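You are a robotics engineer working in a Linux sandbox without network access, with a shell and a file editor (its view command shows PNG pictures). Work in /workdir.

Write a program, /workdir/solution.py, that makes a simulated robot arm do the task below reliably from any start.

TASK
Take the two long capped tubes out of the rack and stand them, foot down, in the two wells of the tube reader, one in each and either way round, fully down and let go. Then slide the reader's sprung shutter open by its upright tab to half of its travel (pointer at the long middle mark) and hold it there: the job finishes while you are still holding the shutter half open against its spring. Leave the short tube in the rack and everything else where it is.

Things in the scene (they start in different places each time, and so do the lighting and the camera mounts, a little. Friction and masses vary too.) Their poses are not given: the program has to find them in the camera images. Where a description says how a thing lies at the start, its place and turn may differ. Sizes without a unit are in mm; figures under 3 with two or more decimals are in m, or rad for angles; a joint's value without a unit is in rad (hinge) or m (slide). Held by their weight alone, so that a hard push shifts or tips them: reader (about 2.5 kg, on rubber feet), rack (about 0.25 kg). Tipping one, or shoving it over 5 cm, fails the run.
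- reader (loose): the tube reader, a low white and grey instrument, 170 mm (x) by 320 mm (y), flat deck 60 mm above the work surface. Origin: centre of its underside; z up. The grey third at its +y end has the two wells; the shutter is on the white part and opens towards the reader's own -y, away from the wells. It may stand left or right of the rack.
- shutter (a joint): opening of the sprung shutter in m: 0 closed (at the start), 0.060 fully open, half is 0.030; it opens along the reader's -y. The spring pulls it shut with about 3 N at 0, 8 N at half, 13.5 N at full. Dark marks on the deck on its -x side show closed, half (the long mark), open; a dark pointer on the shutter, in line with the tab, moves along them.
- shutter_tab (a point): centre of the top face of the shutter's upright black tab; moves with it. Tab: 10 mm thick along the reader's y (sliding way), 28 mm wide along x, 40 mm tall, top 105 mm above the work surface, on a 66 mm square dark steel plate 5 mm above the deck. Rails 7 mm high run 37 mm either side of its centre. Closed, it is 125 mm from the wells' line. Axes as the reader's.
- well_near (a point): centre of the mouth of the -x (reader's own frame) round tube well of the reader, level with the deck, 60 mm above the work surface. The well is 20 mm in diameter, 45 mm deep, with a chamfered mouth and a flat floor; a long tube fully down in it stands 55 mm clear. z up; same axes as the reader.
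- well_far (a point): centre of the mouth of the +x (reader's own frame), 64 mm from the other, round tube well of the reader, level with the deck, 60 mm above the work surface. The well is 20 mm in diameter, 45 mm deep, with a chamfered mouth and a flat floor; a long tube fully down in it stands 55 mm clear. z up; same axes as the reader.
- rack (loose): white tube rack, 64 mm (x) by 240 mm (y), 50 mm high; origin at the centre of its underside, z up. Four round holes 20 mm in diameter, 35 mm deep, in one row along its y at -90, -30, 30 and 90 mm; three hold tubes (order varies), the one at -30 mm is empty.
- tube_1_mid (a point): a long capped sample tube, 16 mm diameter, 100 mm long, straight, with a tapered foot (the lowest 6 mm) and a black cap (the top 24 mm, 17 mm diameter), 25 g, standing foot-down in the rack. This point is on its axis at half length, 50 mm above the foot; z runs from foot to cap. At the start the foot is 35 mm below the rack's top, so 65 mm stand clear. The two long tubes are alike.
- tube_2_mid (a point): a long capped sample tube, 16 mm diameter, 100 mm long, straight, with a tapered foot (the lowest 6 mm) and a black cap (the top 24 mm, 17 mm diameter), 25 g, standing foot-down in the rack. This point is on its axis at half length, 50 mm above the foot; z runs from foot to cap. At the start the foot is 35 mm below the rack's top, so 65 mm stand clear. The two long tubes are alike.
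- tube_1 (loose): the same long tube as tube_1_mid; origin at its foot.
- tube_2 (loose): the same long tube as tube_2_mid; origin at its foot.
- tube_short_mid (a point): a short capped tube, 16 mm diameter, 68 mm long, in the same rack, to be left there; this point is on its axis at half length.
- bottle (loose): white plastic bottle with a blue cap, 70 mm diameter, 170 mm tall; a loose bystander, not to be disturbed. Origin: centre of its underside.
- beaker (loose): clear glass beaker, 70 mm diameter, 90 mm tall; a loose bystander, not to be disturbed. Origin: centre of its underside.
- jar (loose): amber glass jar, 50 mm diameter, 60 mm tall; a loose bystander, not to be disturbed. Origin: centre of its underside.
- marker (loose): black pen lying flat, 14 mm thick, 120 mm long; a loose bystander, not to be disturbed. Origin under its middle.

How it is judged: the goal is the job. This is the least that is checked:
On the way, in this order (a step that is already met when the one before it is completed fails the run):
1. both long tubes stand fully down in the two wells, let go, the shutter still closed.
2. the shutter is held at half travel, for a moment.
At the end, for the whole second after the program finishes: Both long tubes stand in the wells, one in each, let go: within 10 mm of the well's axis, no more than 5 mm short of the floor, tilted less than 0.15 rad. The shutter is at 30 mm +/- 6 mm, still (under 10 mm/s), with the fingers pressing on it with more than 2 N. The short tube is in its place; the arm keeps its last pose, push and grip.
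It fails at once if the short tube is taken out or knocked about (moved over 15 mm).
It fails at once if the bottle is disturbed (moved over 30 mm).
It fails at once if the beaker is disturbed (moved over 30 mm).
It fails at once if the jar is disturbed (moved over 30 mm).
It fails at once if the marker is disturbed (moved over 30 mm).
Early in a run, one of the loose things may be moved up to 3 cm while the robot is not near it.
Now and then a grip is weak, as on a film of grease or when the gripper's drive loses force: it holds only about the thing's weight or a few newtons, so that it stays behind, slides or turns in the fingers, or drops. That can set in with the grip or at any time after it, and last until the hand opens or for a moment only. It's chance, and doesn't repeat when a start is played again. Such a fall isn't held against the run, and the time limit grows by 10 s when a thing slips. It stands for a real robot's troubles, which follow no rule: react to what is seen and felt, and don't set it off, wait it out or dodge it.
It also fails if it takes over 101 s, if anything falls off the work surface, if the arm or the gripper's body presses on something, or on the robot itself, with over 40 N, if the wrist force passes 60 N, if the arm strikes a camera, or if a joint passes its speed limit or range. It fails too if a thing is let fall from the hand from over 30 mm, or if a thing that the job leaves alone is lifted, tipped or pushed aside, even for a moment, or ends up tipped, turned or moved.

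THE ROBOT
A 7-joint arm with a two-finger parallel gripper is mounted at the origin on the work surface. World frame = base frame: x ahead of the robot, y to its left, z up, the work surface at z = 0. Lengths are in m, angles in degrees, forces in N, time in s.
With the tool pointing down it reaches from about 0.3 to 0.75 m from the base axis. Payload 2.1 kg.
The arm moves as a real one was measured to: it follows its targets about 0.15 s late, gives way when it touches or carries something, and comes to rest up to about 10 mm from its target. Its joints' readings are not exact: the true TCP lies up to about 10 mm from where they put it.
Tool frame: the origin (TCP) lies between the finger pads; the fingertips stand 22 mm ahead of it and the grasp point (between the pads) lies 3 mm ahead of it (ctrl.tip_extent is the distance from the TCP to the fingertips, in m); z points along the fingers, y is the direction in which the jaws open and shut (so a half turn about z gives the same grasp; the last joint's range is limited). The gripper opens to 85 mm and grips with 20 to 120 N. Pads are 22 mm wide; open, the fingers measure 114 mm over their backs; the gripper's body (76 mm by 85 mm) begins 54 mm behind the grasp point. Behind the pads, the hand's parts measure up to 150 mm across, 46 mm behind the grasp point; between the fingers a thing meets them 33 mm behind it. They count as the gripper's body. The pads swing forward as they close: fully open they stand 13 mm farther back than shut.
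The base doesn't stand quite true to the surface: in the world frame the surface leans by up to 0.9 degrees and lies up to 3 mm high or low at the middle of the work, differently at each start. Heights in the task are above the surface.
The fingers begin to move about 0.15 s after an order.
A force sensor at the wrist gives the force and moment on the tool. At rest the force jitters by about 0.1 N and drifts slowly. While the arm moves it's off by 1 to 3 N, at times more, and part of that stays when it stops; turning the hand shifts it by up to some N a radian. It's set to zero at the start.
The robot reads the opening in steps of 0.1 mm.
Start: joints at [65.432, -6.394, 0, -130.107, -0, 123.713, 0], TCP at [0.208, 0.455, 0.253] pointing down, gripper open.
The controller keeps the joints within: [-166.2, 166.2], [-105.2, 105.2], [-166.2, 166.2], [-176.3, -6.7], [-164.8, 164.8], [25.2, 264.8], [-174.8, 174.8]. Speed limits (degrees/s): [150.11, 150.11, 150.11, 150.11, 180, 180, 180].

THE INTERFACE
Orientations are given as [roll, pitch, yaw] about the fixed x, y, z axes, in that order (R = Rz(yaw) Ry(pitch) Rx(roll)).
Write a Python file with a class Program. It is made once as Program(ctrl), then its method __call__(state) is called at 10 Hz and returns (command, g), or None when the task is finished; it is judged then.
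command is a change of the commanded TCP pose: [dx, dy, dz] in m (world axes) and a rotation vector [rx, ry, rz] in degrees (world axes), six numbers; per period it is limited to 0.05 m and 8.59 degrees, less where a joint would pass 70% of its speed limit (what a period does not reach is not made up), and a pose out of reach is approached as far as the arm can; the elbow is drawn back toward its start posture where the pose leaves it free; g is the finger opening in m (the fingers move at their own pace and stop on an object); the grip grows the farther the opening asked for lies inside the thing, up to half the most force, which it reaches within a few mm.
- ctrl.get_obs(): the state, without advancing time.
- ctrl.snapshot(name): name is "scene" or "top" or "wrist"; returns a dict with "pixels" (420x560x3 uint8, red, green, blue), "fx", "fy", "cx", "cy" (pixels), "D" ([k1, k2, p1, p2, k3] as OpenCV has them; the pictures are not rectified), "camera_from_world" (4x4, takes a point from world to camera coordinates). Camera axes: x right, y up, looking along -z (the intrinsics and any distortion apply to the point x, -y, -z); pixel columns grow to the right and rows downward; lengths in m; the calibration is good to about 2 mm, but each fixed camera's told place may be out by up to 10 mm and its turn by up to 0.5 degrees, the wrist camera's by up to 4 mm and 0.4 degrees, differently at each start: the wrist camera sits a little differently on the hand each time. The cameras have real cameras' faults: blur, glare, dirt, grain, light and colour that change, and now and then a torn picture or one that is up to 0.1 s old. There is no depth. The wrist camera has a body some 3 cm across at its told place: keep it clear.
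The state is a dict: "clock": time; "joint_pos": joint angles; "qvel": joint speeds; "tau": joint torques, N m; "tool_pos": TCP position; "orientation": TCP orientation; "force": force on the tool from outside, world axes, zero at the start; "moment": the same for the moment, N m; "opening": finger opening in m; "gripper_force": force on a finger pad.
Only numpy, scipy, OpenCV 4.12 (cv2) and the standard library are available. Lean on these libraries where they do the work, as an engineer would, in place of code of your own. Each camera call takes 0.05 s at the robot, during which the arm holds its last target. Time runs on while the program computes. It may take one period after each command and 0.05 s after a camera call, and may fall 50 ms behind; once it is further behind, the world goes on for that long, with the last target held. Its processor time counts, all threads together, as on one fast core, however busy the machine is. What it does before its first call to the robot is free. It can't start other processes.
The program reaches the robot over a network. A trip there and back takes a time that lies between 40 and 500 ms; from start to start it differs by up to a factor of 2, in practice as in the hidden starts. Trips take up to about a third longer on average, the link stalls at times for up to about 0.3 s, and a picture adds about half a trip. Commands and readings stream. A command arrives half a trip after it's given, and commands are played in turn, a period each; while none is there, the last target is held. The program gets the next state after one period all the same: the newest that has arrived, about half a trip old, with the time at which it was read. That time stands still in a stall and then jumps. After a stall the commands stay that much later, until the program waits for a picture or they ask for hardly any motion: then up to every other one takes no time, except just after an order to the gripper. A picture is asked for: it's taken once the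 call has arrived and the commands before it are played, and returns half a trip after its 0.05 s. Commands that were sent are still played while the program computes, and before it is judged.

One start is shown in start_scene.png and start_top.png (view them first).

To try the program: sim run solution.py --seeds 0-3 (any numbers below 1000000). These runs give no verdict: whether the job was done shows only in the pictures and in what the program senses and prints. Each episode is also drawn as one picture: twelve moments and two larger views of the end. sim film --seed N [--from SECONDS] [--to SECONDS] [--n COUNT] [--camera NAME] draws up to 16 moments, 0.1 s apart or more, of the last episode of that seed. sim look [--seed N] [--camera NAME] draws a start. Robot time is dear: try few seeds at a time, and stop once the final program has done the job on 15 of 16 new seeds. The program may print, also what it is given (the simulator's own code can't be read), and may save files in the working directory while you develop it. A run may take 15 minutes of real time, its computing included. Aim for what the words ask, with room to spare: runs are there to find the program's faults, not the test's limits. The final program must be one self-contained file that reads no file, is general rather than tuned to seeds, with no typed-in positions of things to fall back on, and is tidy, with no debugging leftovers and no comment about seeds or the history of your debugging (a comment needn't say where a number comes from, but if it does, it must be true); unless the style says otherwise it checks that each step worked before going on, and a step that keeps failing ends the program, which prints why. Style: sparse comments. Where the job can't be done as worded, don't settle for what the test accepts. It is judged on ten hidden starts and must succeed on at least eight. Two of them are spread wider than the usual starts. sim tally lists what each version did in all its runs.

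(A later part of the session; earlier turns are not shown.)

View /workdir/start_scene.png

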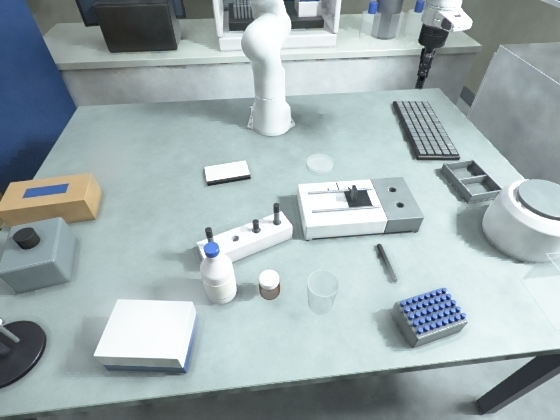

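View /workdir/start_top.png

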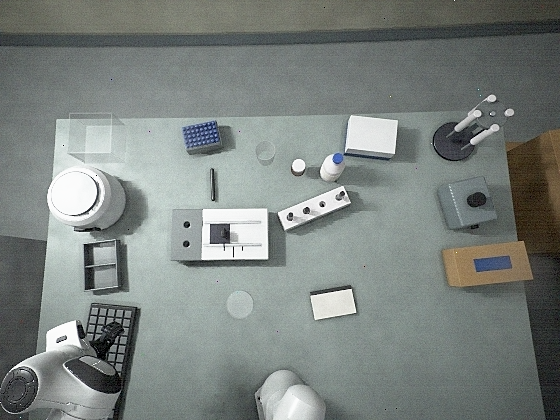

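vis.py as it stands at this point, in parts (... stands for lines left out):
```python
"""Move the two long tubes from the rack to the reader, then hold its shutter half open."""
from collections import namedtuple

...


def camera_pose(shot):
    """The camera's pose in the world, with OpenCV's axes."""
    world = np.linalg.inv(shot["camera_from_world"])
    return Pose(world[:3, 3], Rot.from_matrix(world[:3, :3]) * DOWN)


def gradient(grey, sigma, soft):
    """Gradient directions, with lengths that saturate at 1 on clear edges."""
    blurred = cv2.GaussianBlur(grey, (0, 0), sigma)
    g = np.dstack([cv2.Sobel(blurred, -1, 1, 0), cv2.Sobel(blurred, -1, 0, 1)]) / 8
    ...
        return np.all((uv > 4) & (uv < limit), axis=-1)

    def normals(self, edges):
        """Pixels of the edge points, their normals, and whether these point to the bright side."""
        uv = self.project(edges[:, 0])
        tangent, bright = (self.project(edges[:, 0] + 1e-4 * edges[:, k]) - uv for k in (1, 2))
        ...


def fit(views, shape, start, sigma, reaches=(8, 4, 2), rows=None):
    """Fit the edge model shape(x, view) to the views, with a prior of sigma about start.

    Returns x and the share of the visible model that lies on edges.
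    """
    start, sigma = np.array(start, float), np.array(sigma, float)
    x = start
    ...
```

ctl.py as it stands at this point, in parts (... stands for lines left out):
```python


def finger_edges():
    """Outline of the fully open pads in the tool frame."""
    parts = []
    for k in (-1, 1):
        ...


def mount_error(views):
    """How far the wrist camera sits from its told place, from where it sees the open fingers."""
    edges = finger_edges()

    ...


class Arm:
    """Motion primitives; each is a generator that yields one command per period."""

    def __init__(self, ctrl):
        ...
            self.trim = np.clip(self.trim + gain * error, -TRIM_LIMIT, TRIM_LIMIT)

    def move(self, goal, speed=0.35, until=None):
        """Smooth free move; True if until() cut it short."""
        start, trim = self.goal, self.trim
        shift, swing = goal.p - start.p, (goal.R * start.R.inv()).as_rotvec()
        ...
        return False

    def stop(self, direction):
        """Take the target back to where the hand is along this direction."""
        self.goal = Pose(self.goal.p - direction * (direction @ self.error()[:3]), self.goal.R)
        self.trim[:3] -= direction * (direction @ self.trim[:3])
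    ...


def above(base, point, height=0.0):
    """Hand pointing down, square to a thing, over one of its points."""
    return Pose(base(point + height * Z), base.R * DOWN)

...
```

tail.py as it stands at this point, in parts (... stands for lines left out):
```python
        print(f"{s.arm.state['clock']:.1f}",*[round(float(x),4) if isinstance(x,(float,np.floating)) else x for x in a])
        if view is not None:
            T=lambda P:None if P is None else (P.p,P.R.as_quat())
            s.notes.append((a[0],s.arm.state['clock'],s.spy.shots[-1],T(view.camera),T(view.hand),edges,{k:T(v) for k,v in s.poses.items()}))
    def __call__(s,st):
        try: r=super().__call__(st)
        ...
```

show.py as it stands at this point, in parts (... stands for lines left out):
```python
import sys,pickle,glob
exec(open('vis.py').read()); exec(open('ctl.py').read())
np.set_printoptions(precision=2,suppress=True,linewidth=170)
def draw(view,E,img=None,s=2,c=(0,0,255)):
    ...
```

```bash
cd /workdir; cat > vis.py <<'E'
"""Move the two long tubes from the rack to the reader, then hold its shutter half open."""
from collections import namedtuple

import cv2
import numpy as np
from scipy import fft
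from scipy.ndimage import maximum_filter
from scipy.optimize import least_squares
from scipy.spatial.transform import Rotation as Rot

cv2.setNumThreads(1)

MM = 1e-3
X, Y, Z = np.eye(3)
ZERO = np.zeros(3)
DOWN = Rot.from_euler("x", 180, degrees=True)

TAB = np.array([0, -15, 105]) * MM
HALF_TRAVEL = 30 * MM
LENGTH, CAP, RADIUS = 100 * MM, 24 * MM, 8 * MM
GRASP_POINT = 3 * MM * Z


# ---------------------------------------------------------------- geometry

def unit(v):
    return v / np.maximum(np.linalg.norm(v, axis=-1, keepdims=True), 1e-12)


def turn(degrees, axis="z"):
    return Rot.from_euler(axis, degrees, degrees=True)


def heading(v):
    return np.degrees(np.arctan2(v[1], v[0]))


class Pose(namedtuple("Pose", "p R")):
    def __call__(self, points):
        return self.R.apply(points) + self.p

    def __matmul__(self, other):
        return Pose(self(other.p), self.R * other.R)

    def inv(self):
        return Pose(-self.R.inv().apply(self.p), self.R.inv())

    def shifted(self, by):
        return Pose(self.p + by, self.R)

    def nudged(self, twist):
        return Pose(self.p + twist[:3], Rot.from_rotvec(twist[3:]) * self.R)

    def minus(self, other):
        return np.r_[self.p - other.p, (self.R * other.R.inv()).as_rotvec()]

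    @property
    def up(self):
        return self.R.apply(Z)

    @property
    def yaw(self):
        return heading(self.R.apply(X))


class Tube(namedtuple("Tube", "top axis")):
    """The centre of the cap's end, and the direction from foot to cap."""

    @property
    def foot(self):
        return self.top - LENGTH * self.axis

    def moved(self, pose):
        return Tube(pose(self.top), pose.R.apply(self.axis))


# ---------------------------------------------------------------- edge models
# An edge model is an (n, 3, 3) array: point, tangent, direction to the brighter side (or zero).

def line(a, b, bright, step):
    a, b = np.array(a) * MM, np.array(b) * MM
    n = max(2, round(np.linalg.norm(b - a) / (step * MM)))
    points = a + (np.arange(n)[:, None] + 0.5) / n * (b - a)
    return np.stack(np.broadcast_arrays(points, unit(b - a), bright), axis=1)


def along_x(x0, x1, y, z, sign, step=5):
    return line((x0, y, z), (x1, y, z), sign * Y, step)


def along_y(x, y0, y1, z, sign, step=5):
    return line((x, y0, z), (x, y1, z), sign * X, step)


def arc(centre, radius, degrees, outward=1, upward=0):
    angle = np.radians(degrees)[:, None]
    out = np.cos(angle) * X + np.sin(angle) * Y
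    return np.stack([centre + radius * out, np.cross(Z, out), outward * out + upward * Z], axis=1)


def placed(edges, pose):
    out = edges @ pose.R.as_matrix().T
    out[:, 0] += pose.p
    return out


class Thing:
    """The rack or the reader: its fixed geometry and its latest known pose."""

    def __init__(self, name, size, holes, depth, rim, marks, extras):
        self.name, self.size, self.depth = name, np.array(size) * MM, depth * MM
        self.height = self.size[2]
        self.holes = np.array([(x, y, size[2]) for x, y in holes]) * MM
        mouths = np.concatenate([arc(hole, 10.5 * MM, np.arange(0, 360, 15)) for hole in self.holes])
        self.rim = np.concatenate(rim)
        self.marks = np.concatenate(marks + [mouths]) if marks else np.zeros((0, 3, 3))
        self.pattern = np.concatenate([self.rim, self.marks if marks else mouths[::2]] + extras)
        self.pose = None
        self.known = False

    def covers(self, points, margin=0):
        local = (points[..., :2] - self.pose.p[:2]) @ self.pose.R.as_matrix()[:2, :2]
        return np.all(np.abs(local) < self.size[:2] / 2 + margin, axis=-1)

    def edges(self, view, pose):
        """Edges to fit, less those parts of the rim that nearly coincide with the bottom edge."""
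        rim = placed(self.rim, pose)
        uv, inward, _ = view.normals(rim)
        side = ((uv - view.project(rim[:, 0] - self.height * Z)) * inward).sum(axis=1)
        return np.concatenate([self.rim[(side < 1) | (side > 7)], self.marks])


def make_reader():
    rim = [along_y(-84, -155, -90, 60, 1), along_y(-84, 30, 56, 60, 1, 2),
           along_y(84, -155, 55, 60, -1), along_x(-80, 80, -158, 60, 1)]
    marks = [along_x(-80, 80, 59, 60, -1, 3)]
    for y, x in ((-15, -58), (-45, -80), (-75, -58)):
        marks += [along_x(x + 1, -45, y - 2, 60, -1, 2), along_x(x + 1, -45, y + 2, 60, 1, 2),
                  along_y(x, y - 1, y + 1, 60, -1, 0.5)]
    plate = [along_x(-31, 31, 33, 65, 1, 3), along_x(-31, 31, -33, 65, -1, 3)]
    return Thing("reader", (170, 320, 60), [(32, 110), (-32, 110)], 45, rim, marks, plate)


def make_rack():
    rim = [along_y(-31.6, -118, 118, 50, 1), along_y(31.6, -118, 118, 50, -1),
           along_x(-30, 30, -119.6, 50, 1, 2), along_x(-30, 30, 119.6, 50, -1, 2)]
    return Thing("rack", (64, 240, 50), [(0, y) for y in (-90, -30, 30, 90)], 35, rim, [], [])


def finger_edges():
    """Outline of the fully open pads in the tool frame."""
    right = np.concatenate([line((-7, 42.5, 8.6), (7, 42.5, 8.6), -Y, 1),
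                            line((11, 42.5, 4), (11, 42.5, -16), -Y, 1),
                            line((-9, 43.5, 8.6), (-9, 49, 8.6), ZERO, 1),
                            line((-11, 45, -28.6), (-11, 49, -28.6), ZERO, 1)])
    return np.concatenate([right, right * [1, -1, 1]])


SHUTTER = np.concatenate([along_x(-42, -34, -17, 69, -1, 1), along_x(-42, -34, -13, 69, 1, 1),
                          along_x(-31, -12, -33, 65, -1, 2)])


def tube_model(tube, eye, parts):
    """Edges of a tube seen from eye, in the frame that tube_frame gives."""
    near = np.arange(-70, 71, 10)
    over_top, over_foot = (unit(eye - end) @ tube.axis for end in (tube.top, tube.foot))
    sides = [(k, k * RADIUS / MM) for k in (-1, 1)]
    foot = (-94 * MM * Z, RADIUS) if abs(over_foot) > 0.85 else (-LENGTH * Z, 5 * MM)
    model = {"top": [arc(ZERO, RADIUS, near + 180 * (over_top > 0), 1, 1)],
             "rim": [arc(ZERO, RADIUS, near[::2] + 180 * (over_top <= 0), 0)],
             "cap": [line((0, y, -1), (0, y, -23), k * Y, 3) for k, y in sides],
             "collar": [arc(-CAP * Z, RADIUS, near, 0.5, -1)],
             "body": [line((0, y, -40), (0, y, -92), ZERO, 5) for _, y in sides],
             "foot": [arc(*foot, near + 180 * (over_foot < 0), 0)]}
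    return np.concatenate(sum((model[part] for part in parts.split()), []))


def tube_frame(tube, eye):
    side = unit(np.cross(tube.axis, eye - tube.top))
    return Pose(tube.top, Rot.from_matrix(np.c_[np.cross(side, tube.axis), side, tube.axis]))


def tube_edges(tube, eye, parts):
    return placed(tube_model(tube, eye, parts), tube_frame(tube, eye))


# ---------------------------------------------------------------- vision

def camera_pose(shot):
    """The camera's pose in the world, with OpenCV's axes."""
    world = np.linalg.inv(shot["camera_from_world"])
    return Pose(world[:3, 3], Rot.from_matrix(world[:3, :3]) * DOWN)


def gradient(grey, sigma=1.0, soft=4.0):
    """Gradient directions, with lengths that saturate at 1 on clear edges."""
    blurred = cv2.GaussianBlur(grey, (0, 0), sigma)
    g = np.dstack([cv2.Sobel(blurred, -1, 1, 0), cv2.Sobel(blurred, -1, 0, 1)]) / 8
    return g / np.sqrt((g * g).sum(axis=2, keepdims=True) + soft ** 2)


def sample(image, uv):
    return cv2.remap(image, uv.astype(np.float32), None, cv2.INTER_LINEAR)


class View:
    """An undistorted picture, the pose it was taken from, and a mask of its usable part."""

    def __init__(self, shot, camera, hand=None):
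        self.K = np.array([[shot["fx"], 0, shot["cx"]], [0, shot["fy"], shot["cy"]], [0, 0, 1]])
        grey = cv2.cvtColor(shot["pixels"], cv2.COLOR_RGB2GRAY)
        maps = cv2.initUndistortRectifyMap(self.K, shot["D"], None, self.K, grey.shape[::-1], cv2.CV_32FC1)
        grey = cv2.remap(grey, *maps, cv2.INTER_CUBIC, borderMode=cv2.BORDER_REPLICATE)
        self.grey = grey.astype(np.float32) * np.float32(128 / max(grey.mean(), 20))
        self.field = gradient(self.grey)
        self.mask = np.zeros_like(self.grey)
        self.mask[5:-5, 5:-5] = 1
        self.camera, self.hand = camera, hand
        inverse = camera.inv()
        self.P = self.K @ np.c_[inverse.R.as_matrix(), inverse.p]

    def project(self, points):
        q = points @ self.P[:, :3].T + self.P[:, 3]
        return q[..., :2] / np.maximum(q[..., 2:], 1e-3)

    def hide(self, points):
        cv2.fillConvexPoly(self.mask, cv2.convexHull(np.int32(self.project(points))), 0)

    def hide_fingers(self, opening):
        tip = 23 - 13 * (opening / 0.085) ** 3
        for k in (-1, 1):
            inner, outer = k * (opening / MM / 2 - 1), k * (opening / MM / 2 + 17)
            self.hide(self.hand(np.array([(x, y, z) for x in (-12, 12) for y in (inner, outer)
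                                          for z in (tip, -40)]) * MM))
        self.mask[315:] = 0

    def hide_tube(self, tube):
        frame = tube_frame(tube, self.camera.p)
        self.hide(frame(np.concatenate([arc(z * Z, RADIUS + 1.5 * MM, np.arange(0, 360, 30))[:, 0]
                                        for z in (0, -LENGTH + 3 * MM)])))

    def sees(self, uv, masked=True):
        mask = self.mask if masked else np.ones_like(self.mask)
        return sample(mask, np.atleast_3d(uv.T).T if uv.ndim == 2 else uv).reshape(uv.shape[:-1]) > 0.99

    def normals(self, edges):
        """Pixels of the edge points, their normals, and whether these point to the bright side."""
        uv = self.project(edges[:, 0])
        tangent, bright = (self.project(edges[:, 0] + 1e-4 * edges[:, k]) - uv for k in (1, 2))
        normal = unit(tangent[:, ::-1] * [1, -1])
        side = np.sign((normal * bright).sum(axis=1))
        return uv, normal * np.where(side < 0, -1, 1)[:, None], side != 0

    def support(self, edges, shifts, masked=True):
        """For each shift of an edge model, how well the gradients agree with it, from -1 to 1."""
        _, normal, signed = self.normals(edges)
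        uv = self.project(edges[:, 0] + shifts[:, None])
        along = (sample(self.field, uv) * normal).sum(axis=2)
        return np.mean(np.where(signed, along, np.abs(along)) * self.sees(uv, masked), axis=1)

    def find_edges(self, edges, reach, masked):
        """Search along the normals: which points are seen, which met an edge, where, and the normals."""
        uv, normal, signed = self.normals(edges)
        steps = np.arange(-reach - 1.5, reach + 1.6, 0.5)
        grid = uv[:, None] + steps[:, None] * normal[:, None]
        across = normal[:, None, ::-1] * [1, -1]
        profile = sum(sample(self.grey, grid + k * across) for k in (-1, 0, 1)) / 3
        slope = (profile[:, 4:] + profile[:, 3:-1] - profile[:, 1:-3] - profile[:, :-4]) / 3
        slope = np.where(signed[:, None], slope, np.abs(slope))
        steps = steps[2:-2]
        peak = (slope[:, 1:-1] >= slope[:, :-2]) & (slope[:, 1:-1] > slope[:, 2:])
        worth = np.where(peak, slope[:, 1:-1], 0) / (1 + (steps[1:-1] / reach) ** 2)
        best = worth.argmax(axis=1) + 1
        left, mid, right = (slope[np.arange(len(uv)), best + k] for k in (-1, 0, 1))
        shift = steps[best] + 0.25 * (right - left) / np.maximum(2 * mid - left - right, 1e-6)
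        hit = uv + shift[:, None] * normal
        seen = self.sees(uv[None], masked)[0]
        found = seen & self.sees(hit[None], masked)[0] & (worth.max(axis=1) > 0) & (mid > 2.5)
        return seen, found, hit, normal

    def plan_view(self, corner, shape, cell, height):
        """The picture and its mask as seen from above on a level plane (columns: x, rows: y)."""
        plane = np.array([[cell, 0, corner[0]], [0, cell, corner[1]], [0, 0, height], [0, 0, 1]])
        return [cv2.warpPerspective(image, self.P @ plane, shape,
                                    flags=cv2.INTER_LINEAR | cv2.WARP_INVERSE_MAP)
                for image in (self.grey, self.mask)]


def fit(views, shape, start, sigma, reaches, masked=True):
    """Fit the edge model shape(x, view) to the views, with a prior of sigma about start.

    Returns x and the share of the visible model that lies on edges.
    """
    start, sigma = np.array(start, float), np.array(sigma, float)
    x = start
    for reach in reaches:
        matches = [view.find_edges(shape(x, view), reach, masked) for view in views]

        def misses(y):
            return np.concatenate([
                ((view.project(shape(y, view)[found, 0]) - hit[found]) * normal[found]).sum(axis=1)
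                for view, (_, found, hit, normal) in zip(views, matches)])

        def cost(u):
            miss, scale = misses(start + u * sigma), reach / 3
            return np.r_[np.sign(miss) * scale * np.sqrt(np.log1p((miss / scale) ** 2)), u]

        x = start + sigma * least_squares(cost, (x - start) / sigma, method="lm", max_nfev=40,
                                          ftol=1e-3, xtol=1e-3).x
    seen = sum(match[0].sum() for match in matches)
    return x, np.sum(np.abs(misses(x)) < 1.2) / max(seen, len(matches[0][0]) / 3)


def search(pattern, height, views, centre, half, yaws, cell, allowed=None):
    """Score and pose of the best level placement of a pattern within a window."""
    margin = int(np.linalg.norm(pattern[:, 0, :2], axis=1).max() / cell) + 2
    count = np.round(np.array(half) / cell).astype(int)
    corner = np.array(centre[:2]) - (count + margin) * cell
    shape = tuple(fft.next_fast_len(int(n)) for n in 2 * (count + margin) + 1)
    spectra = []
    for view in views:
        plan, mask = view.plan_view(corner, shape, cell, height)
        field = gradient(plan) * cv2.erode(mask, np.ones((5, 5)))[..., None]
        spectra.append(fft.fft2(field[..., 0] + 1j * field[..., 1]))
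    grid = np.dstack(np.meshgrid(*(centre[k] + np.arange(-count[k], count[k] + 1) * cell for k in (0, 1))))
    allowed = 1 if allowed is None else allowed(grid)
    best = (-np.inf, None)
    for yaw in yaws:
        edges = placed(pattern, Pose(ZERO, turn(yaw)))
        col, row = (np.round(edges[:, 0, :2] / cell).astype(int) + margin).T
        template = np.zeros(shape[::-1], np.complex64)
        np.add.at(template, (row, col), edges[:, 2, :2] @ [1, 1j] / len(edges))
        template = fft.fft2(template).conj()
        scores = [fft.ifft2(s * template).real[:grid.shape[0], :grid.shape[1]] for s in spectra]
        if len(views) > 1:
            # The cameras disagree by a centimetre or two.
            scores = [maximum_filter(score, 7) + 0.1 * score for score in scores]
        score = np.mean(scores, axis=0) * allowed
        at = np.unravel_index(score.argmax(), score.shape)
        if score[at] > best[0]:
            best = (score[at], Pose(np.r_[grid[at], 0], turn(yaw)))
    return best


def refine(thing, view, guess, sigma):
    edges = thing.edges(view, guess)
    x, share = fit([view], lambda x, _: placed(edges, guess.nudged(x)), np.zeros(6), sigma, (7, 4, 2))
    return guess.nudged(x), share


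def locate(thing, view):
    """Pose of a thing that is within 6 cm of its last one, and the quality of the fit."""
    kept, kept_share = None, -1
    if thing.known:
        kept, kept_share = refine(thing, view, thing.pose, [4 * MM, 4 * MM, 1 * MM, 0.002, 0.002, 0.004])
    _, rough = search(thing.pattern, thing.height, [view], thing.pose.p, (0.06, 0.06),
                      thing.pose.yaw + np.arange(-14, 15, 2), 2.5 * MM)
    pose, share = refine(thing, view, rough, [0.02, 0.02, 4 * MM, 0.004, 0.004, 0.1])
    return (pose, share) if share > kept_share + 0.1 else (kept, kept_share)


def mount_error(views):
    """How far the wrist camera sits from its told place, from where it sees the open fingers."""
    edges = finger_edges()
    span = np.arange(-5, 5.1) * MM
    offsets = np.array([(x, y, z) for x in span for y in span for z in span[1::2]])
    scores = sum(view.support(placed(edges, view.hand), -view.hand.R.apply(offsets), False) for view in views)
    return fit(views, lambda x, view: placed(edges, view.hand @ Pose(-x, Rot.identity())),
               offsets[scores.argmax()], [4 * MM] * 3, (3, 2), False)


def standing_tube(view, thing, hole):
    """Look for a long tube standing in a hole, perhaps leaning: a score, and the tube."""
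    pivot = thing.pose(hole - Z * thing.depth / 2)
    upright = Tube(pivot + thing.pose.up * (LENGTH - thing.depth / 2), thing.pose.up)
    edges = tube_edges(upright, view.camera.p, "top rim cap collar")
    span = np.arange(-9, 9.1, 0.75) * MM
    shifts = np.array([(x, y, 0) for x in span for y in span if np.hypot(x, y) < 9.1 * MM])
    scores = view.support(edges, shifts) - 0.1 * (shifts ** 2).sum(axis=1) / (9 * MM) ** 2
    x, _ = fit([view], lambda x, _: placed(edges, Pose(x, Rot.identity())), shifts[scores.argmax()],
               [2 * MM, 2 * MM, 0.2 * MM], (2,))
    return scores.max(), Tube(upright.top + x, unit(upright.top + x - pivot))


def gripped(x):
    """A tube between the pads, in the tool frame, from: offset x, y, length behind, pitch, roll."""
    axis = unit(np.array([np.sin(x[3]), x[4], -np.cos(x[3])]))
    return Tube(GRASP_POINT + np.array([x[0], x[1], 0]) + x[2] * axis, axis)


def held_tube(view, expected):
    """Where a held tube lies in the hand now (parameters of gripped), and the quality of the fit."""
    eye, parts = view.camera.p, "top rim collar body foot"

    def polish(start):
        model = tube_model(gripped(start).moved(view.hand), eye, parts)
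        return fit([view], lambda x, _: placed(model, tube_frame(gripped(x).moved(view.hand), eye)),
                   start, [0.7 * MM, 1 * MM, 2 * MM, 0.03, 0.02], (4, 2), False)

    best = (-np.inf, None)
    slides = np.arange(-14, 40, 1.0) * MM - expected[2]
    for swing in np.radians(np.arange(-45, 46, 1.5)):
        start = expected + [0, 0, 0, swing, 0]
        tube = gripped(start).moved(view.hand)
        scores = view.support(tube_edges(tube, eye, parts), slides[:, None] * tube.axis, False)
        if scores.max() > best[0]:
            best = (scores.max(), start + [0, 0, slides[scores.argmax()], 0, 0])
    kept, other = polish(expected), polish(best[1])
    return other if other[1] > kept[1] + 0.08 else kept


def shutter_opening(view, reader):
    """How far the pointer stands from the closed mark, and how clearly it is seen."""
    edges, way = placed(SHUTTER, reader.pose), -reader.pose.R.apply(Y)
    openings = np.arange(-3, 63, 0.25) * MM
    scores = view.support(edges, openings[:, None] * way)
    return openings[scores.argmax()], scores.max()
E
sed -i 's/        return sample(mask, np.atleast_3d.*/        return sample(mask, uv) > 0.99/' vis.py
cat > arm.py <<'E'


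# ---------------------------------------------------------------- arm

LINKS = [(0, 0.333, 0), (0, 0, -90), (0, 0.316, 90), (0.0825, 0, 90),
         (-0.0825, 0.384, -90), (0, 0, 90), (0.088, 0.2584, 90)]  # modified DH: a, d, alpha
JOINT_OFFSETS = np.array([0, 0.2, 0.2, 0, 1.3, -0.5, 0.1])  # degrees, calibrated with the wrist camera
# A joint only starts to move when its target is DROOP +- DEADBAND degrees away.
DROOP = np.array([0, -0.35, 0, -0.3, 0, 0, 0])
DEADBAND = np.array([0.1, 0.7, 0, 0.75, 1.0, 1.15, 0.9])
STEERED = [0, 1, 3, 4, 5, 6]  # the controller sets the elbow's swing
TRIM_LIMIT = np.array([0.02] * 3 + [0.03] * 3)
OPEN, AJAR = 85 * MM, 40 * MM


def kinematics(joints):
    """The tool's pose and its Jacobian per degree."""
    T, frames = np.eye(4), []
    for (a, d, alpha), angle in zip(LINKS, np.radians(joints)):
        ca, sa, c, s = np.cos(np.radians(alpha)), np.sin(np.radians(alpha)), np.cos(angle), np.sin(angle)
        T = T @ [[c, -s, 0, a], [s * ca, c * ca, -sa, -d * sa], [s * sa, c * sa, ca, d * ca], [0, 0, 0, 1]]
        frames.append(T)
    axes, origins = np.array(frames)[:, :3, 2], np.array(frames)[:, :3, 3]
    jacobian = np.c_[np.cross(axes, T[:3, 3] - origins), axes].T
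    return Pose(T[:3, 3], Rot.from_matrix(T[:3, :3])), np.radians(jacobian)


class Failure(Exception):
    pass


class Arm:
    """Motion primitives; each is a generator that yields one command per period."""

    def __init__(self, ctrl):
        self.ctrl = ctrl
        self.state = ctrl.get_obs()
        self.update(self.state)
        self.sent, self.goal, self.last_goal = self.read, self.hand, self.hand
        self.trim = np.zeros(6)
        self.slack = np.zeros(7)
        self.opening = OPEN
        self.told_mount = self.mount = self.read.inv() @ camera_pose(ctrl.snapshot("wrist"))

    def update(self, state):
        self.last, self.state = self.state, state
        self.fresh = state["clock"] > self.last["clock"]
        self.read = Pose(np.array(state["tool_pos"]), Rot.from_euler("xyz", state["orientation"], degrees=True))
        joints = np.array(state["joint_pos"])
        true, self.jacobian = kinematics(joints + JOINT_OFFSETS)
        self.correction = true @ kinematics(joints)[0].inv()
        self.hand = self.correction @ self.read
        self.force = np.array(state["force"])
        self.speed = np.linalg.norm(self.jacobian[:3] @ state["qvel"])

    def error(self):
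        return self.goal.minus(self.hand)

    def joint_change(self, twist):
        change = np.zeros(7)
        change[STEERED] = np.linalg.lstsq(self.jacobian[:, STEERED], twist, rcond=1e-3)[0]
        return change

    def tick(self):
        self.slack = np.clip(self.slack + self.joint_change(self.goal.minus(self.last_goal)) / 0.1, -1, 1)
        self.last_goal = self.goal
        lead = self.jacobian @ (DROOP + DEADBAND * self.slack)
        target = self.correction.inv() @ self.goal.nudged(self.trim + lead)
        step = target.minus(self.sent)
        self.sent = target
        yield np.r_[step[:3], np.degrees(step[3:])], self.opening

    def wait(self, periods):
        for _ in range(periods):
            yield from self.tick()

    def pull_in(self, gain, free=ZERO):
        """Work off the pose error, except along the unit vector free."""
        if self.fresh:
            error = self.error()
            error[:3] -= free * (free @ error[:3])
            self.trim = np.clip(self.trim + gain * error, -TRIM_LIMIT, TRIM_LIMIT)
            if not free.any():
                self.slack = np.clip(self.slack + self.joint_change(error) / 0.3, -1, 1)

    def move(self, goal, speed=0.4, until=None):
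        """Smooth free move; True if until() cut it short."""
        start, trim = self.goal, self.trim
        twist = goal.minus(start)
        length, angle = np.linalg.norm(twist[:3]), np.linalg.norm(twist[3:])
        seconds = max(1.5 * length / speed, np.sqrt(6 * length), 1.5 * angle / 1.2, np.sqrt(1.5 * angle))
        periods = max(1, int(np.ceil(10 * seconds)))
        fade = 1 - np.exp(-length / 0.15 - angle / 0.5)
        for u in np.arange(1, periods + 1) / periods:
            u = u * u * (3 - 2 * u)
            self.goal = start.nudged(u * twist)
            self.trim = trim * (1 - u * fade)
            yield from self.tick()
            if until and until():
                return True
        return False

    def settle(self, tolerance=0.02):
        """Wait for the hand to stand still within the tolerance of its goal."""
        yield from self.wait(3)
        for _ in range(20):
            if self.fresh and self.speed < 0.008 and np.linalg.norm(self.error()[:3]) < tolerance:
                return
            if self.speed < 0.015:
                self.pull_in(0.2)
            yield from self.tick()

    def probe(self, direction, distance, speed, limit, steer=np.inf):
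        """Advance in a straight line, correcting sideways over the first steer metres.

        True if a force above the limit stopped the hand first.
        """
        start, zero = self.goal, self.force
        travel = 0
        for _ in range(int(10 * distance / speed) + 20):
            done = (self.hand.p - start.p) @ direction
            push = self.force - zero
            if -push @ direction > limit or np.linalg.norm(push) > limit + 12:
                self.give_way(direction)
                return True
            if done > distance - 1.5 * MM:
                break
            if travel < distance:
                travel = min(travel + speed / 10, distance)
            elif self.fresh and self.speed < 0.01:
                self.trim[:3] += np.clip(0.3 * (distance - done), 0.5 * MM, 2 * MM) * direction
            self.goal = start.shifted(travel * direction)
            if done < steer:
                self.pull_in(0.2, direction)
            yield from self.tick()
        return False

    def give_way(self, direction):
        """Take the target back to where the hand is along this direction."""
        self.goal = self.last_goal = self.goal.shifted(-direction * (direction @ self.error()[:3]))
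        self.trim[:3] -= direction * (direction @ self.trim[:3])

    def grip(self):
        """Close the fingers; returns the width of what they hold."""
        self.opening = 0
        yield from self.wait(4)
        for _ in range(15):
            now, before = self.state["opening"], self.last["opening"]
            if self.fresh and now < 30 * MM and abs(now - before) < 0.3 * MM:
                break
            yield from self.tick()
        return self.state["opening"]

    def release(self, opening=AJAR):
        self.opening = opening
        for _ in range(20):
            yield from self.tick()
            if self.state["opening"] > min(opening - 2 * MM, 22 * MM):
                return

    def look(self):
        shot = self.ctrl.snapshot("wrist")
        hand = self.correction @ camera_pose(shot) @ self.told_mount.inv()
        view = View(shot, hand @ self.mount, hand)
        view.hide_fingers(self.state["opening"])
        return view

    def fixed_view(self, name):
        shot = self.ctrl.snapshot(name)
        return View(shot, camera_pose(shot))
E
cat > ctl.py <<'E'


# ---------------------------------------------------------------- task

SURVEY = Pose(np.array([0.54, 0, 0.40]), DOWN)
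GRIP_DEPTH = 8 * MM  # of the TCP under the top of a cap
CARRY_HEIGHT = 140 * MM  # of a carried tube's foot
CAP_SEEN = 0.45
RETRY_OFFSETS = np.array([(0, 0, 0), (0, 0, 0), (3, 0, 0), (-3, 0, 0), (0, 3, 0), (0, -3, 0)]) * MM


class Lost(Exception):
    """The tube has left the fingers."""


def above(thing, point, height):
    """Hand pointing down, square to a thing, over one of its points."""
    return Pose(thing.pose(point + height * Z), thing.pose.R * DOWN)


class Program:
    def __init__(self, ctrl):
        self.arm = Arm(ctrl)
        self.rack, self.reader = make_rack(), make_reader()
        self.held = None
        self.steps = self.run()

    def __call__(self, state):
        self.arm.update(state)
        try:
            return next(self.steps, None)
        except Failure as failure:
            print("Stopped:", failure)
            return None

    def note(self, *a, **k):
        pass

    def run(self):
        yield from self.survey()
        holes = yield from self.long_tubes()
        if len(holes) != 2:
            raise Failure(f"{len(holes)} long tubes seen in the rack")
        for hole, well in zip(holes, self.reader.holes):
            yield from self.load(hole, well)
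        yield from self.hold_shutter()

    def survey(self):
        arm = self.arm
        first = arm.look()
        yield from arm.move(SURVEY, 0.55)
        yield from arm.settle()
        wrist = arm.look()
        offset, share = mount_error([first, wrist])
        self.note('mount', offset * 1e3, share)
        if share > 0.5:
            arm.mount = arm.told_mount.shifted(offset)
        views = [wrist, arm.fixed_view("top"), arm.fixed_view("scene")]
        window = (views, (0.55, 0), (0.25, 0.45), np.arange(-80, 81, 4), 5 * MM)
        s1, self.reader.pose = search(self.reader.pattern, self.reader.height, *window)
        s2, self.rack.pose = search(self.rack.pattern, self.rack.height, *window,
                                    lambda xy: ~self.reader.covers(xy, 20 * MM))
        self.note('survey', s1, self.reader.pose.p, self.reader.pose.yaw, s2, self.rack.pose.p, self.rack.pose.yaw)

    def sight(self, thing):
        """Take a wrist picture; update the pose of the thing, and of the held tube, from it."""
        for _ in range(4):
            view = self.arm.look()
            if self.held is not None:
                self.check_held()
                held, share = held_tube(view, self.held)
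                self.note('held', held * [1e3, 1e3, 1e3, 57.3, 57.3], share, view=view, edges=tube_edges(gripped(held).moved(view.hand), view.camera.p, "top rim collar body foot"))
                if share > 0.4:
                    self.held = held
                view.hide_tube(gripped(self.held).moved(view.hand))
            pose, share = locate(thing, view)
            self.note(thing.name, pose.p * 1e3, pose.R.as_euler('xyz', degrees=True), share, view=view, edges=placed(thing.edges(view, pose), pose))
            if share > 0.5:
                thing.pose, thing.known = pose, True
                return view
            yield from self.arm.wait(2)
        raise Failure(f"the {thing.name} cannot be made out")

    def long_tubes(self):
        """The rack's holes that hold a long tube."""
        rack = self.rack
        yield from self.arm.move(above(rack, np.array([0, -17, 185]) * MM, 0))
        yield from self.arm.settle()
        view = yield from self.sight(rack)
        scores = np.array([standing_tube(view, rack, hole)[0] for hole in rack.holes])
        self.note('tubes', scores)
        return [rack.holes[k] for k in np.argsort(-scores) if scores[k] > CAP_SEEN][:2]

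    def load(self, hole, well):
        for _ in range(4):
            try:
                yield from self.pick(self.rack, hole)
                yield from self.insert(self.reader, well)
                return
            except Lost:
                self.held = None
                self.note('lost')
                yield from self.arm.release()
                yield from self.arm.move(self.arm.goal.shifted(Z * max(0, 0.19 - self.arm.goal.p[2])))
        raise Failure("the tube keeps slipping away")

    def dropped(self):
        return self.arm.state["opening"] < 9 * MM

    def check_held(self):
        if self.dropped():
            raise Lost

    def pick(self, thing, hole):
        arm = self.arm
        arm.opening = AJAR
        yield from arm.move(above(thing, hole, LENGTH - thing.depth + 55 * MM))
        yield from arm.settle()
        view = yield from self.sight(thing)
        score, tube = standing_tube(view, thing, hole)
        self.note('cap', score, thing.pose.inv()(tube.top) * 1e3, view=view, edges=tube_edges(tube, view.camera.p, "top rim cap collar"))
        if score < CAP_SEEN:
            raise Failure("no long tube where one was expected")
        up = thing.pose.up
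        yield from arm.move(Pose(tube.top + 45 * MM * up, thing.pose.R * DOWN))
        if (yield from arm.probe(-up, 45 * MM + GRIP_DEPTH, 0.06, 7)):
            raise Lost
        yield from arm.settle(2 * MM)
        width = yield from arm.grip()
        top = arm.hand.inv()(tube.top)
        self.note('grip', width, arm.force, arm.state['gripper_force'], top * 1e3)
        self.check_held()
        self.held = np.array([top[0], 0, GRASP_POINT[2] - top[2], 0, 0])
        yield from arm.probe(up, thing.depth, 0.08, 15, 0)
        self.check_held()
        yield from arm.move(arm.goal.shifted(Z * (CARRY_HEIGHT - gripped(self.held).moved(arm.goal).foot[2])), until=self.dropped)
        self.check_held()

    def presenting(self, thing, hole, height):
        """The hand's pose that holds the tube upright with its foot this high over a hole."""
        tube = gripped(self.held)
        R = thing.pose.R * DOWN * Rot.align_vectors(-Z, tube.axis)[0]
        return Pose(thing.pose(hole + height * Z) - R.apply(tube.foot), R)

    def foot_height(self, thing):
        return thing.pose.inv()(self.arm.hand(gripped(self.held).foot))[2] - thing.height

    def insert(self, thing, hole):
        arm = self.arm
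        yield from arm.move(self.presenting(thing, hole, CARRY_HEIGHT - thing.height), until=self.dropped)
        self.check_held()
        yield from arm.settle()
        yield from self.sight(thing)
        for offset in RETRY_OFFSETS:
            yield from arm.move(self.presenting(thing, hole, 20 * MM), 0.2, self.dropped)
            yield from arm.settle()
            yield from self.sight(thing)
            yield from arm.move(self.presenting(thing, hole + offset, 15 * MM))
            yield from arm.settle(1.5 * MM)
            self.check_held()
            up = thing.pose.up
            self.note('enter', arm.error()[:3] * 1e3)
            blocked = yield from arm.probe(-up, 15 * MM + thing.depth + 3 * MM, 0.035, 8, 17 * MM)
            height = self.foot_height(thing)
            self.note('insert', blocked, thing.pose.inv()(arm.hand(gripped(self.held).foot)) * 1e3, arm.force, arm.state['gripper_force'])
            if height < -thing.depth + 8 * MM:
                break
            self.check_held()
            yield from arm.probe(up, 12 * MM - height, 0.05, 15, 0)
        else:
            raise Failure("the tube will not go into its hole")
        yield from arm.release()
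        self.held = None
        yield from arm.move(above(thing, hole, LENGTH - thing.depth + 60 * MM))
        yield from arm.settle()
        view = yield from self.sight(thing)
        score, tube = standing_tube(view, thing, hole)
        self.note('placed', score, thing.pose.inv()(tube.top) * 1e3, view=view, edges=tube_edges(tube, view.camera.p, "top rim cap collar"))

    def hold_shutter(self):
        arm, reader = self.arm, self.reader
        yield from arm.move(above(reader, TAB, 65 * MM))
        yield from arm.settle()
        view = yield from self.sight(reader)
        self.note('closed', shutter_opening(view, reader), [standing_tube(view, reader, w)[0] for w in reader.holes])
        yield from arm.move(above(reader, TAB, 45 * MM))
        hit = yield from arm.probe(-reader.pose.up, 48 * MM, 0.06, 7)
        yield from arm.settle(2 * MM)
        width = yield from arm.grip()
        self.note('tab', hit, width, arm.force)
        way = -reader.pose.R.apply(Y)
        hit = yield from arm.probe(way, HALF_TRAVEL, 0.04, 20, 0)
        yield from arm.settle()
        self.note('pulled', hit, arm.force, arm.trim * 1e3, arm.error() * 1e3)
        view = yield from self.sight(reader)
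        self.note('open', shutter_opening(view, reader), arm.state['gripper_force'])
E
sed -i "s/{k:T(v) for k,v in s.poses.items()}/{k.name:T(k.pose) for k in (s.rack,s.reader)}/" tail.py
sed -i "s/exec(open('ctl.py').read())/exec(open('arm.py').read()); exec(open('ctl.py').read())/" show.py
cat > t.py <<'E'
from show import *
import time
I=[]
for i in ('218166.01','218165.49'):
  log,N,_=load(i);T={'rack':make_rack(),'reader':make_reader()};held=None
  for n,t,v,E,P,s in N:
    op=min(log,key=lambda l:abs(l[0]['clock']-t))[0]['opening']; v.hide_fingers(op)
    if n in T or n=='lifted':
        t0=time.process_time()
        if .012<op<.02:
            held,q=held_tube(v,np.array([0,0,.010,0,0]));tb=gripped(held).moved(v.hand);print('    held',held*[1e3,1e3,1e3,57.3,57.3],round(q,2),tb.foot*1e3 if 0 else gripped(held).foot*1e3,round(time.process_time()-t0,2));v.hide_tube(tb)
            I.append(draw(v,tube_edges(tb,v.camera.p,'top rim collar body foot'),s=4)[800:1450,750:1250])
        if n in T:
            th=T[n]
            if th.pose is None: th.pose=P[n]
            th.pose,q=locate(th,v);th.known=True;print(n,t,th.pose.p*1e3,th.pose.R.as_euler('xyz',degrees=True),round(q,2),np.array([standing_tube(v,th,h)[0] for h in th.holes]),np.array(shutter_opening(v,th))*[1e3,1] if n=='reader' else '',round(time.process_time()-t0,2))
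cv2.imwrite('m.png',grid(I,4))
E
python3 t.py
```

View /workdir/m.png

```text
rack 5.7083 [ 512.35 -178.09    3.01] [ 0.03 -0.23  1.69] 0.91 [0.38 0.13 0.78 0.57]  0.19
rack 7.8333 [ 512.34 -177.71    3.1 ] [ 0.06 -0.3   1.68] 0.92 [0.18 0.01 0.89 0.79]  0.2
    held [ 0.51  0.3   8.38 -0.13  0.23] 0.81 [ 0.71 -0.07 94.62] 0.4
    held [0.57 0.2  8.2  0.18 0.11] 0.92 [ 0.28  0.02 94.8 ] 0.39
reader 18.8333 [560.7  144.63   6.92] [ -0.12   0.59 -16.73] 0.88 [0.05 0.82] [-0.75  0.84] 0.72
    held [ 0.45  0.16  8.3   0.18 -0.05] 0.95 [ 0.17  0.24 94.7 ] 0.42
reader 22.5417 [560.82 144.57   6.09] [ -0.15   0.71 -16.79] 0.83 [0.06 0.82] [-0.5   0.84] 0.81
reader 29.9 [560.67 144.53   6.46] [ -0.2    0.82 -16.76] 0.83 [0.8  0.83] [-0.75  0.83] 0.21
rack 34.7667 [ 516.49 -178.5     4.74] [ 0.13 -0.32  0.88] 0.96 [0.   0.05 0.08 0.86]  0.2
    held [-0.11  0.3   9.59  0.43  0.25] 0.88 [-0.78 -0.1  93.41] 0.37
    held [-0.14  0.32  9.56  0.58  0.26] 0.89 [-1.05 -0.09 93.43] 0.36
reader 44.1333 [563.49 144.16   6.62] [ -0.12  -0.01 -15.86] 0.98 [0.   0.19] [-0.5  0.7] 0.71
    held [-0.17  0.4   9.54  0.65  0.24] 0.93 [-1.2   0.03 93.45] 0.36
reader 47.85 [563.73 145.03   7.24] [ -0.15  -0.02 -15.79] 0.84 [0.   0.01] [-1.    0.65] 0.72
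reader 52.725 [563.72 144.56   6.64] [ -0.19  -0.02 -15.72] 0.7 [0.27 0.44] [-0.75  0.65] 0.22
reader 56.725 [563.5  143.32   4.12] [ -0.13  -0.03 -16.09] 0.84 [0.37 0.04] [1.   0.78] 0.23
reader 61.4583 [563.06 143.66   4.21] [ -0.16   0.03 -16.08] 0.85 [0.   0.01] [0.5  0.78] 0.22
reader 64.9 [563.26 143.09   3.21] [ -0.16   0.07 -16.26] 0.87 [0. 0.] [30.5   0.76] 0.23
rack 5.325 [518.42 122.46   1.78] [-0.02  0.05 -6.97] 0.9 [0.87 0.35 0.94 0.33]  0.18
rack 7.5667 [519.01 122.28   1.  ] [ 0.04  0.14 -7.07] 0.9 [0.89 0.09 0.91 0.1 ]  0.2
    held [ 0.99  0.56 10.    0.36 -0.5 ] 0.96 [ 0.43  1.34 92.99] 0.39
    held [ 1.    0.44  9.95  0.36 -0.42] 0.9 [ 0.43  1.11 93.05] 0.37
reader 17.8917 [ 615.41 -202.4     0.46] [ 0.13  0.2  15.61] 0.9 [0.43 0.9 ] [-1.    0.86] 0.57
    held [ 0.94  0.42 10.05  0.54 -0.45] 0.89 [ 0.09  1.12 92.95] 0.37
reader 21.1583 [ 615.45 -202.53   -0.07] [ 0.2   0.24 15.68] 0.84 [0.09 0.79] [-1.25  0.85] 0.6
reader 28.2917 [ 615.42 -202.44   -0.03] [ 0.24  0.26 15.79] 0.86 [0.89 0.85] [-1.5   0.86] 0.21
rack 31.2 [521.76 123.84   1.62] [-0.17  0.37 -5.37] 0.97 [0.12 0.04 0.9  0.3 ]  0.21
    held [ 1.08  0.33  9.68 -0.12  0.2 ] 0.64 [ 1.27  0.02 93.32] 0.36
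    held [ -0.36  -0.18 -11.11  -5.18  -0.84] 0.74 [  9.68   1.45 113.65] 0.36
reader 41.9417 [ 617.37 -202.52   -1.8 ] [ 0.24  0.44 15.77] 0.86 [0.   0.35] [-1.5   0.87] 0.58
    held [1.13 0.74 9.55 0.08 0.75] 0.7 [ 1.01 -0.44 93.44] 0.36
reader 45.625 [ 617.54 -201.98   -0.97] [ 0.21  0.45 15.95] 0.94 [0.   0.15] [-1.5   0.81] 0.94
reader 54.375 [ 617.51 -201.97   -0.77] [ 0.22  0.43 15.99] 0.8 [0.57 0.67] [-1.5  0.8] 0.17
reader 55.975 [ 616.67 -201.3     0.2 ] [ 0.07  0.45 15.68] 0.88 [0.71 0.9 ] [0.   0.87] 0.18
reader 61.625 [ 616.5  -201.19    0.32] [ 0.01  0.49 15.68] 0.81 [0.   0.36] [0.   0.85] 0.21
reader 67.2417 [ 616.9  -201.7    -0.45] [-0.15  0.51 15.54] 0.92 [0. 0.] [30.25  0.84] 0.17
```

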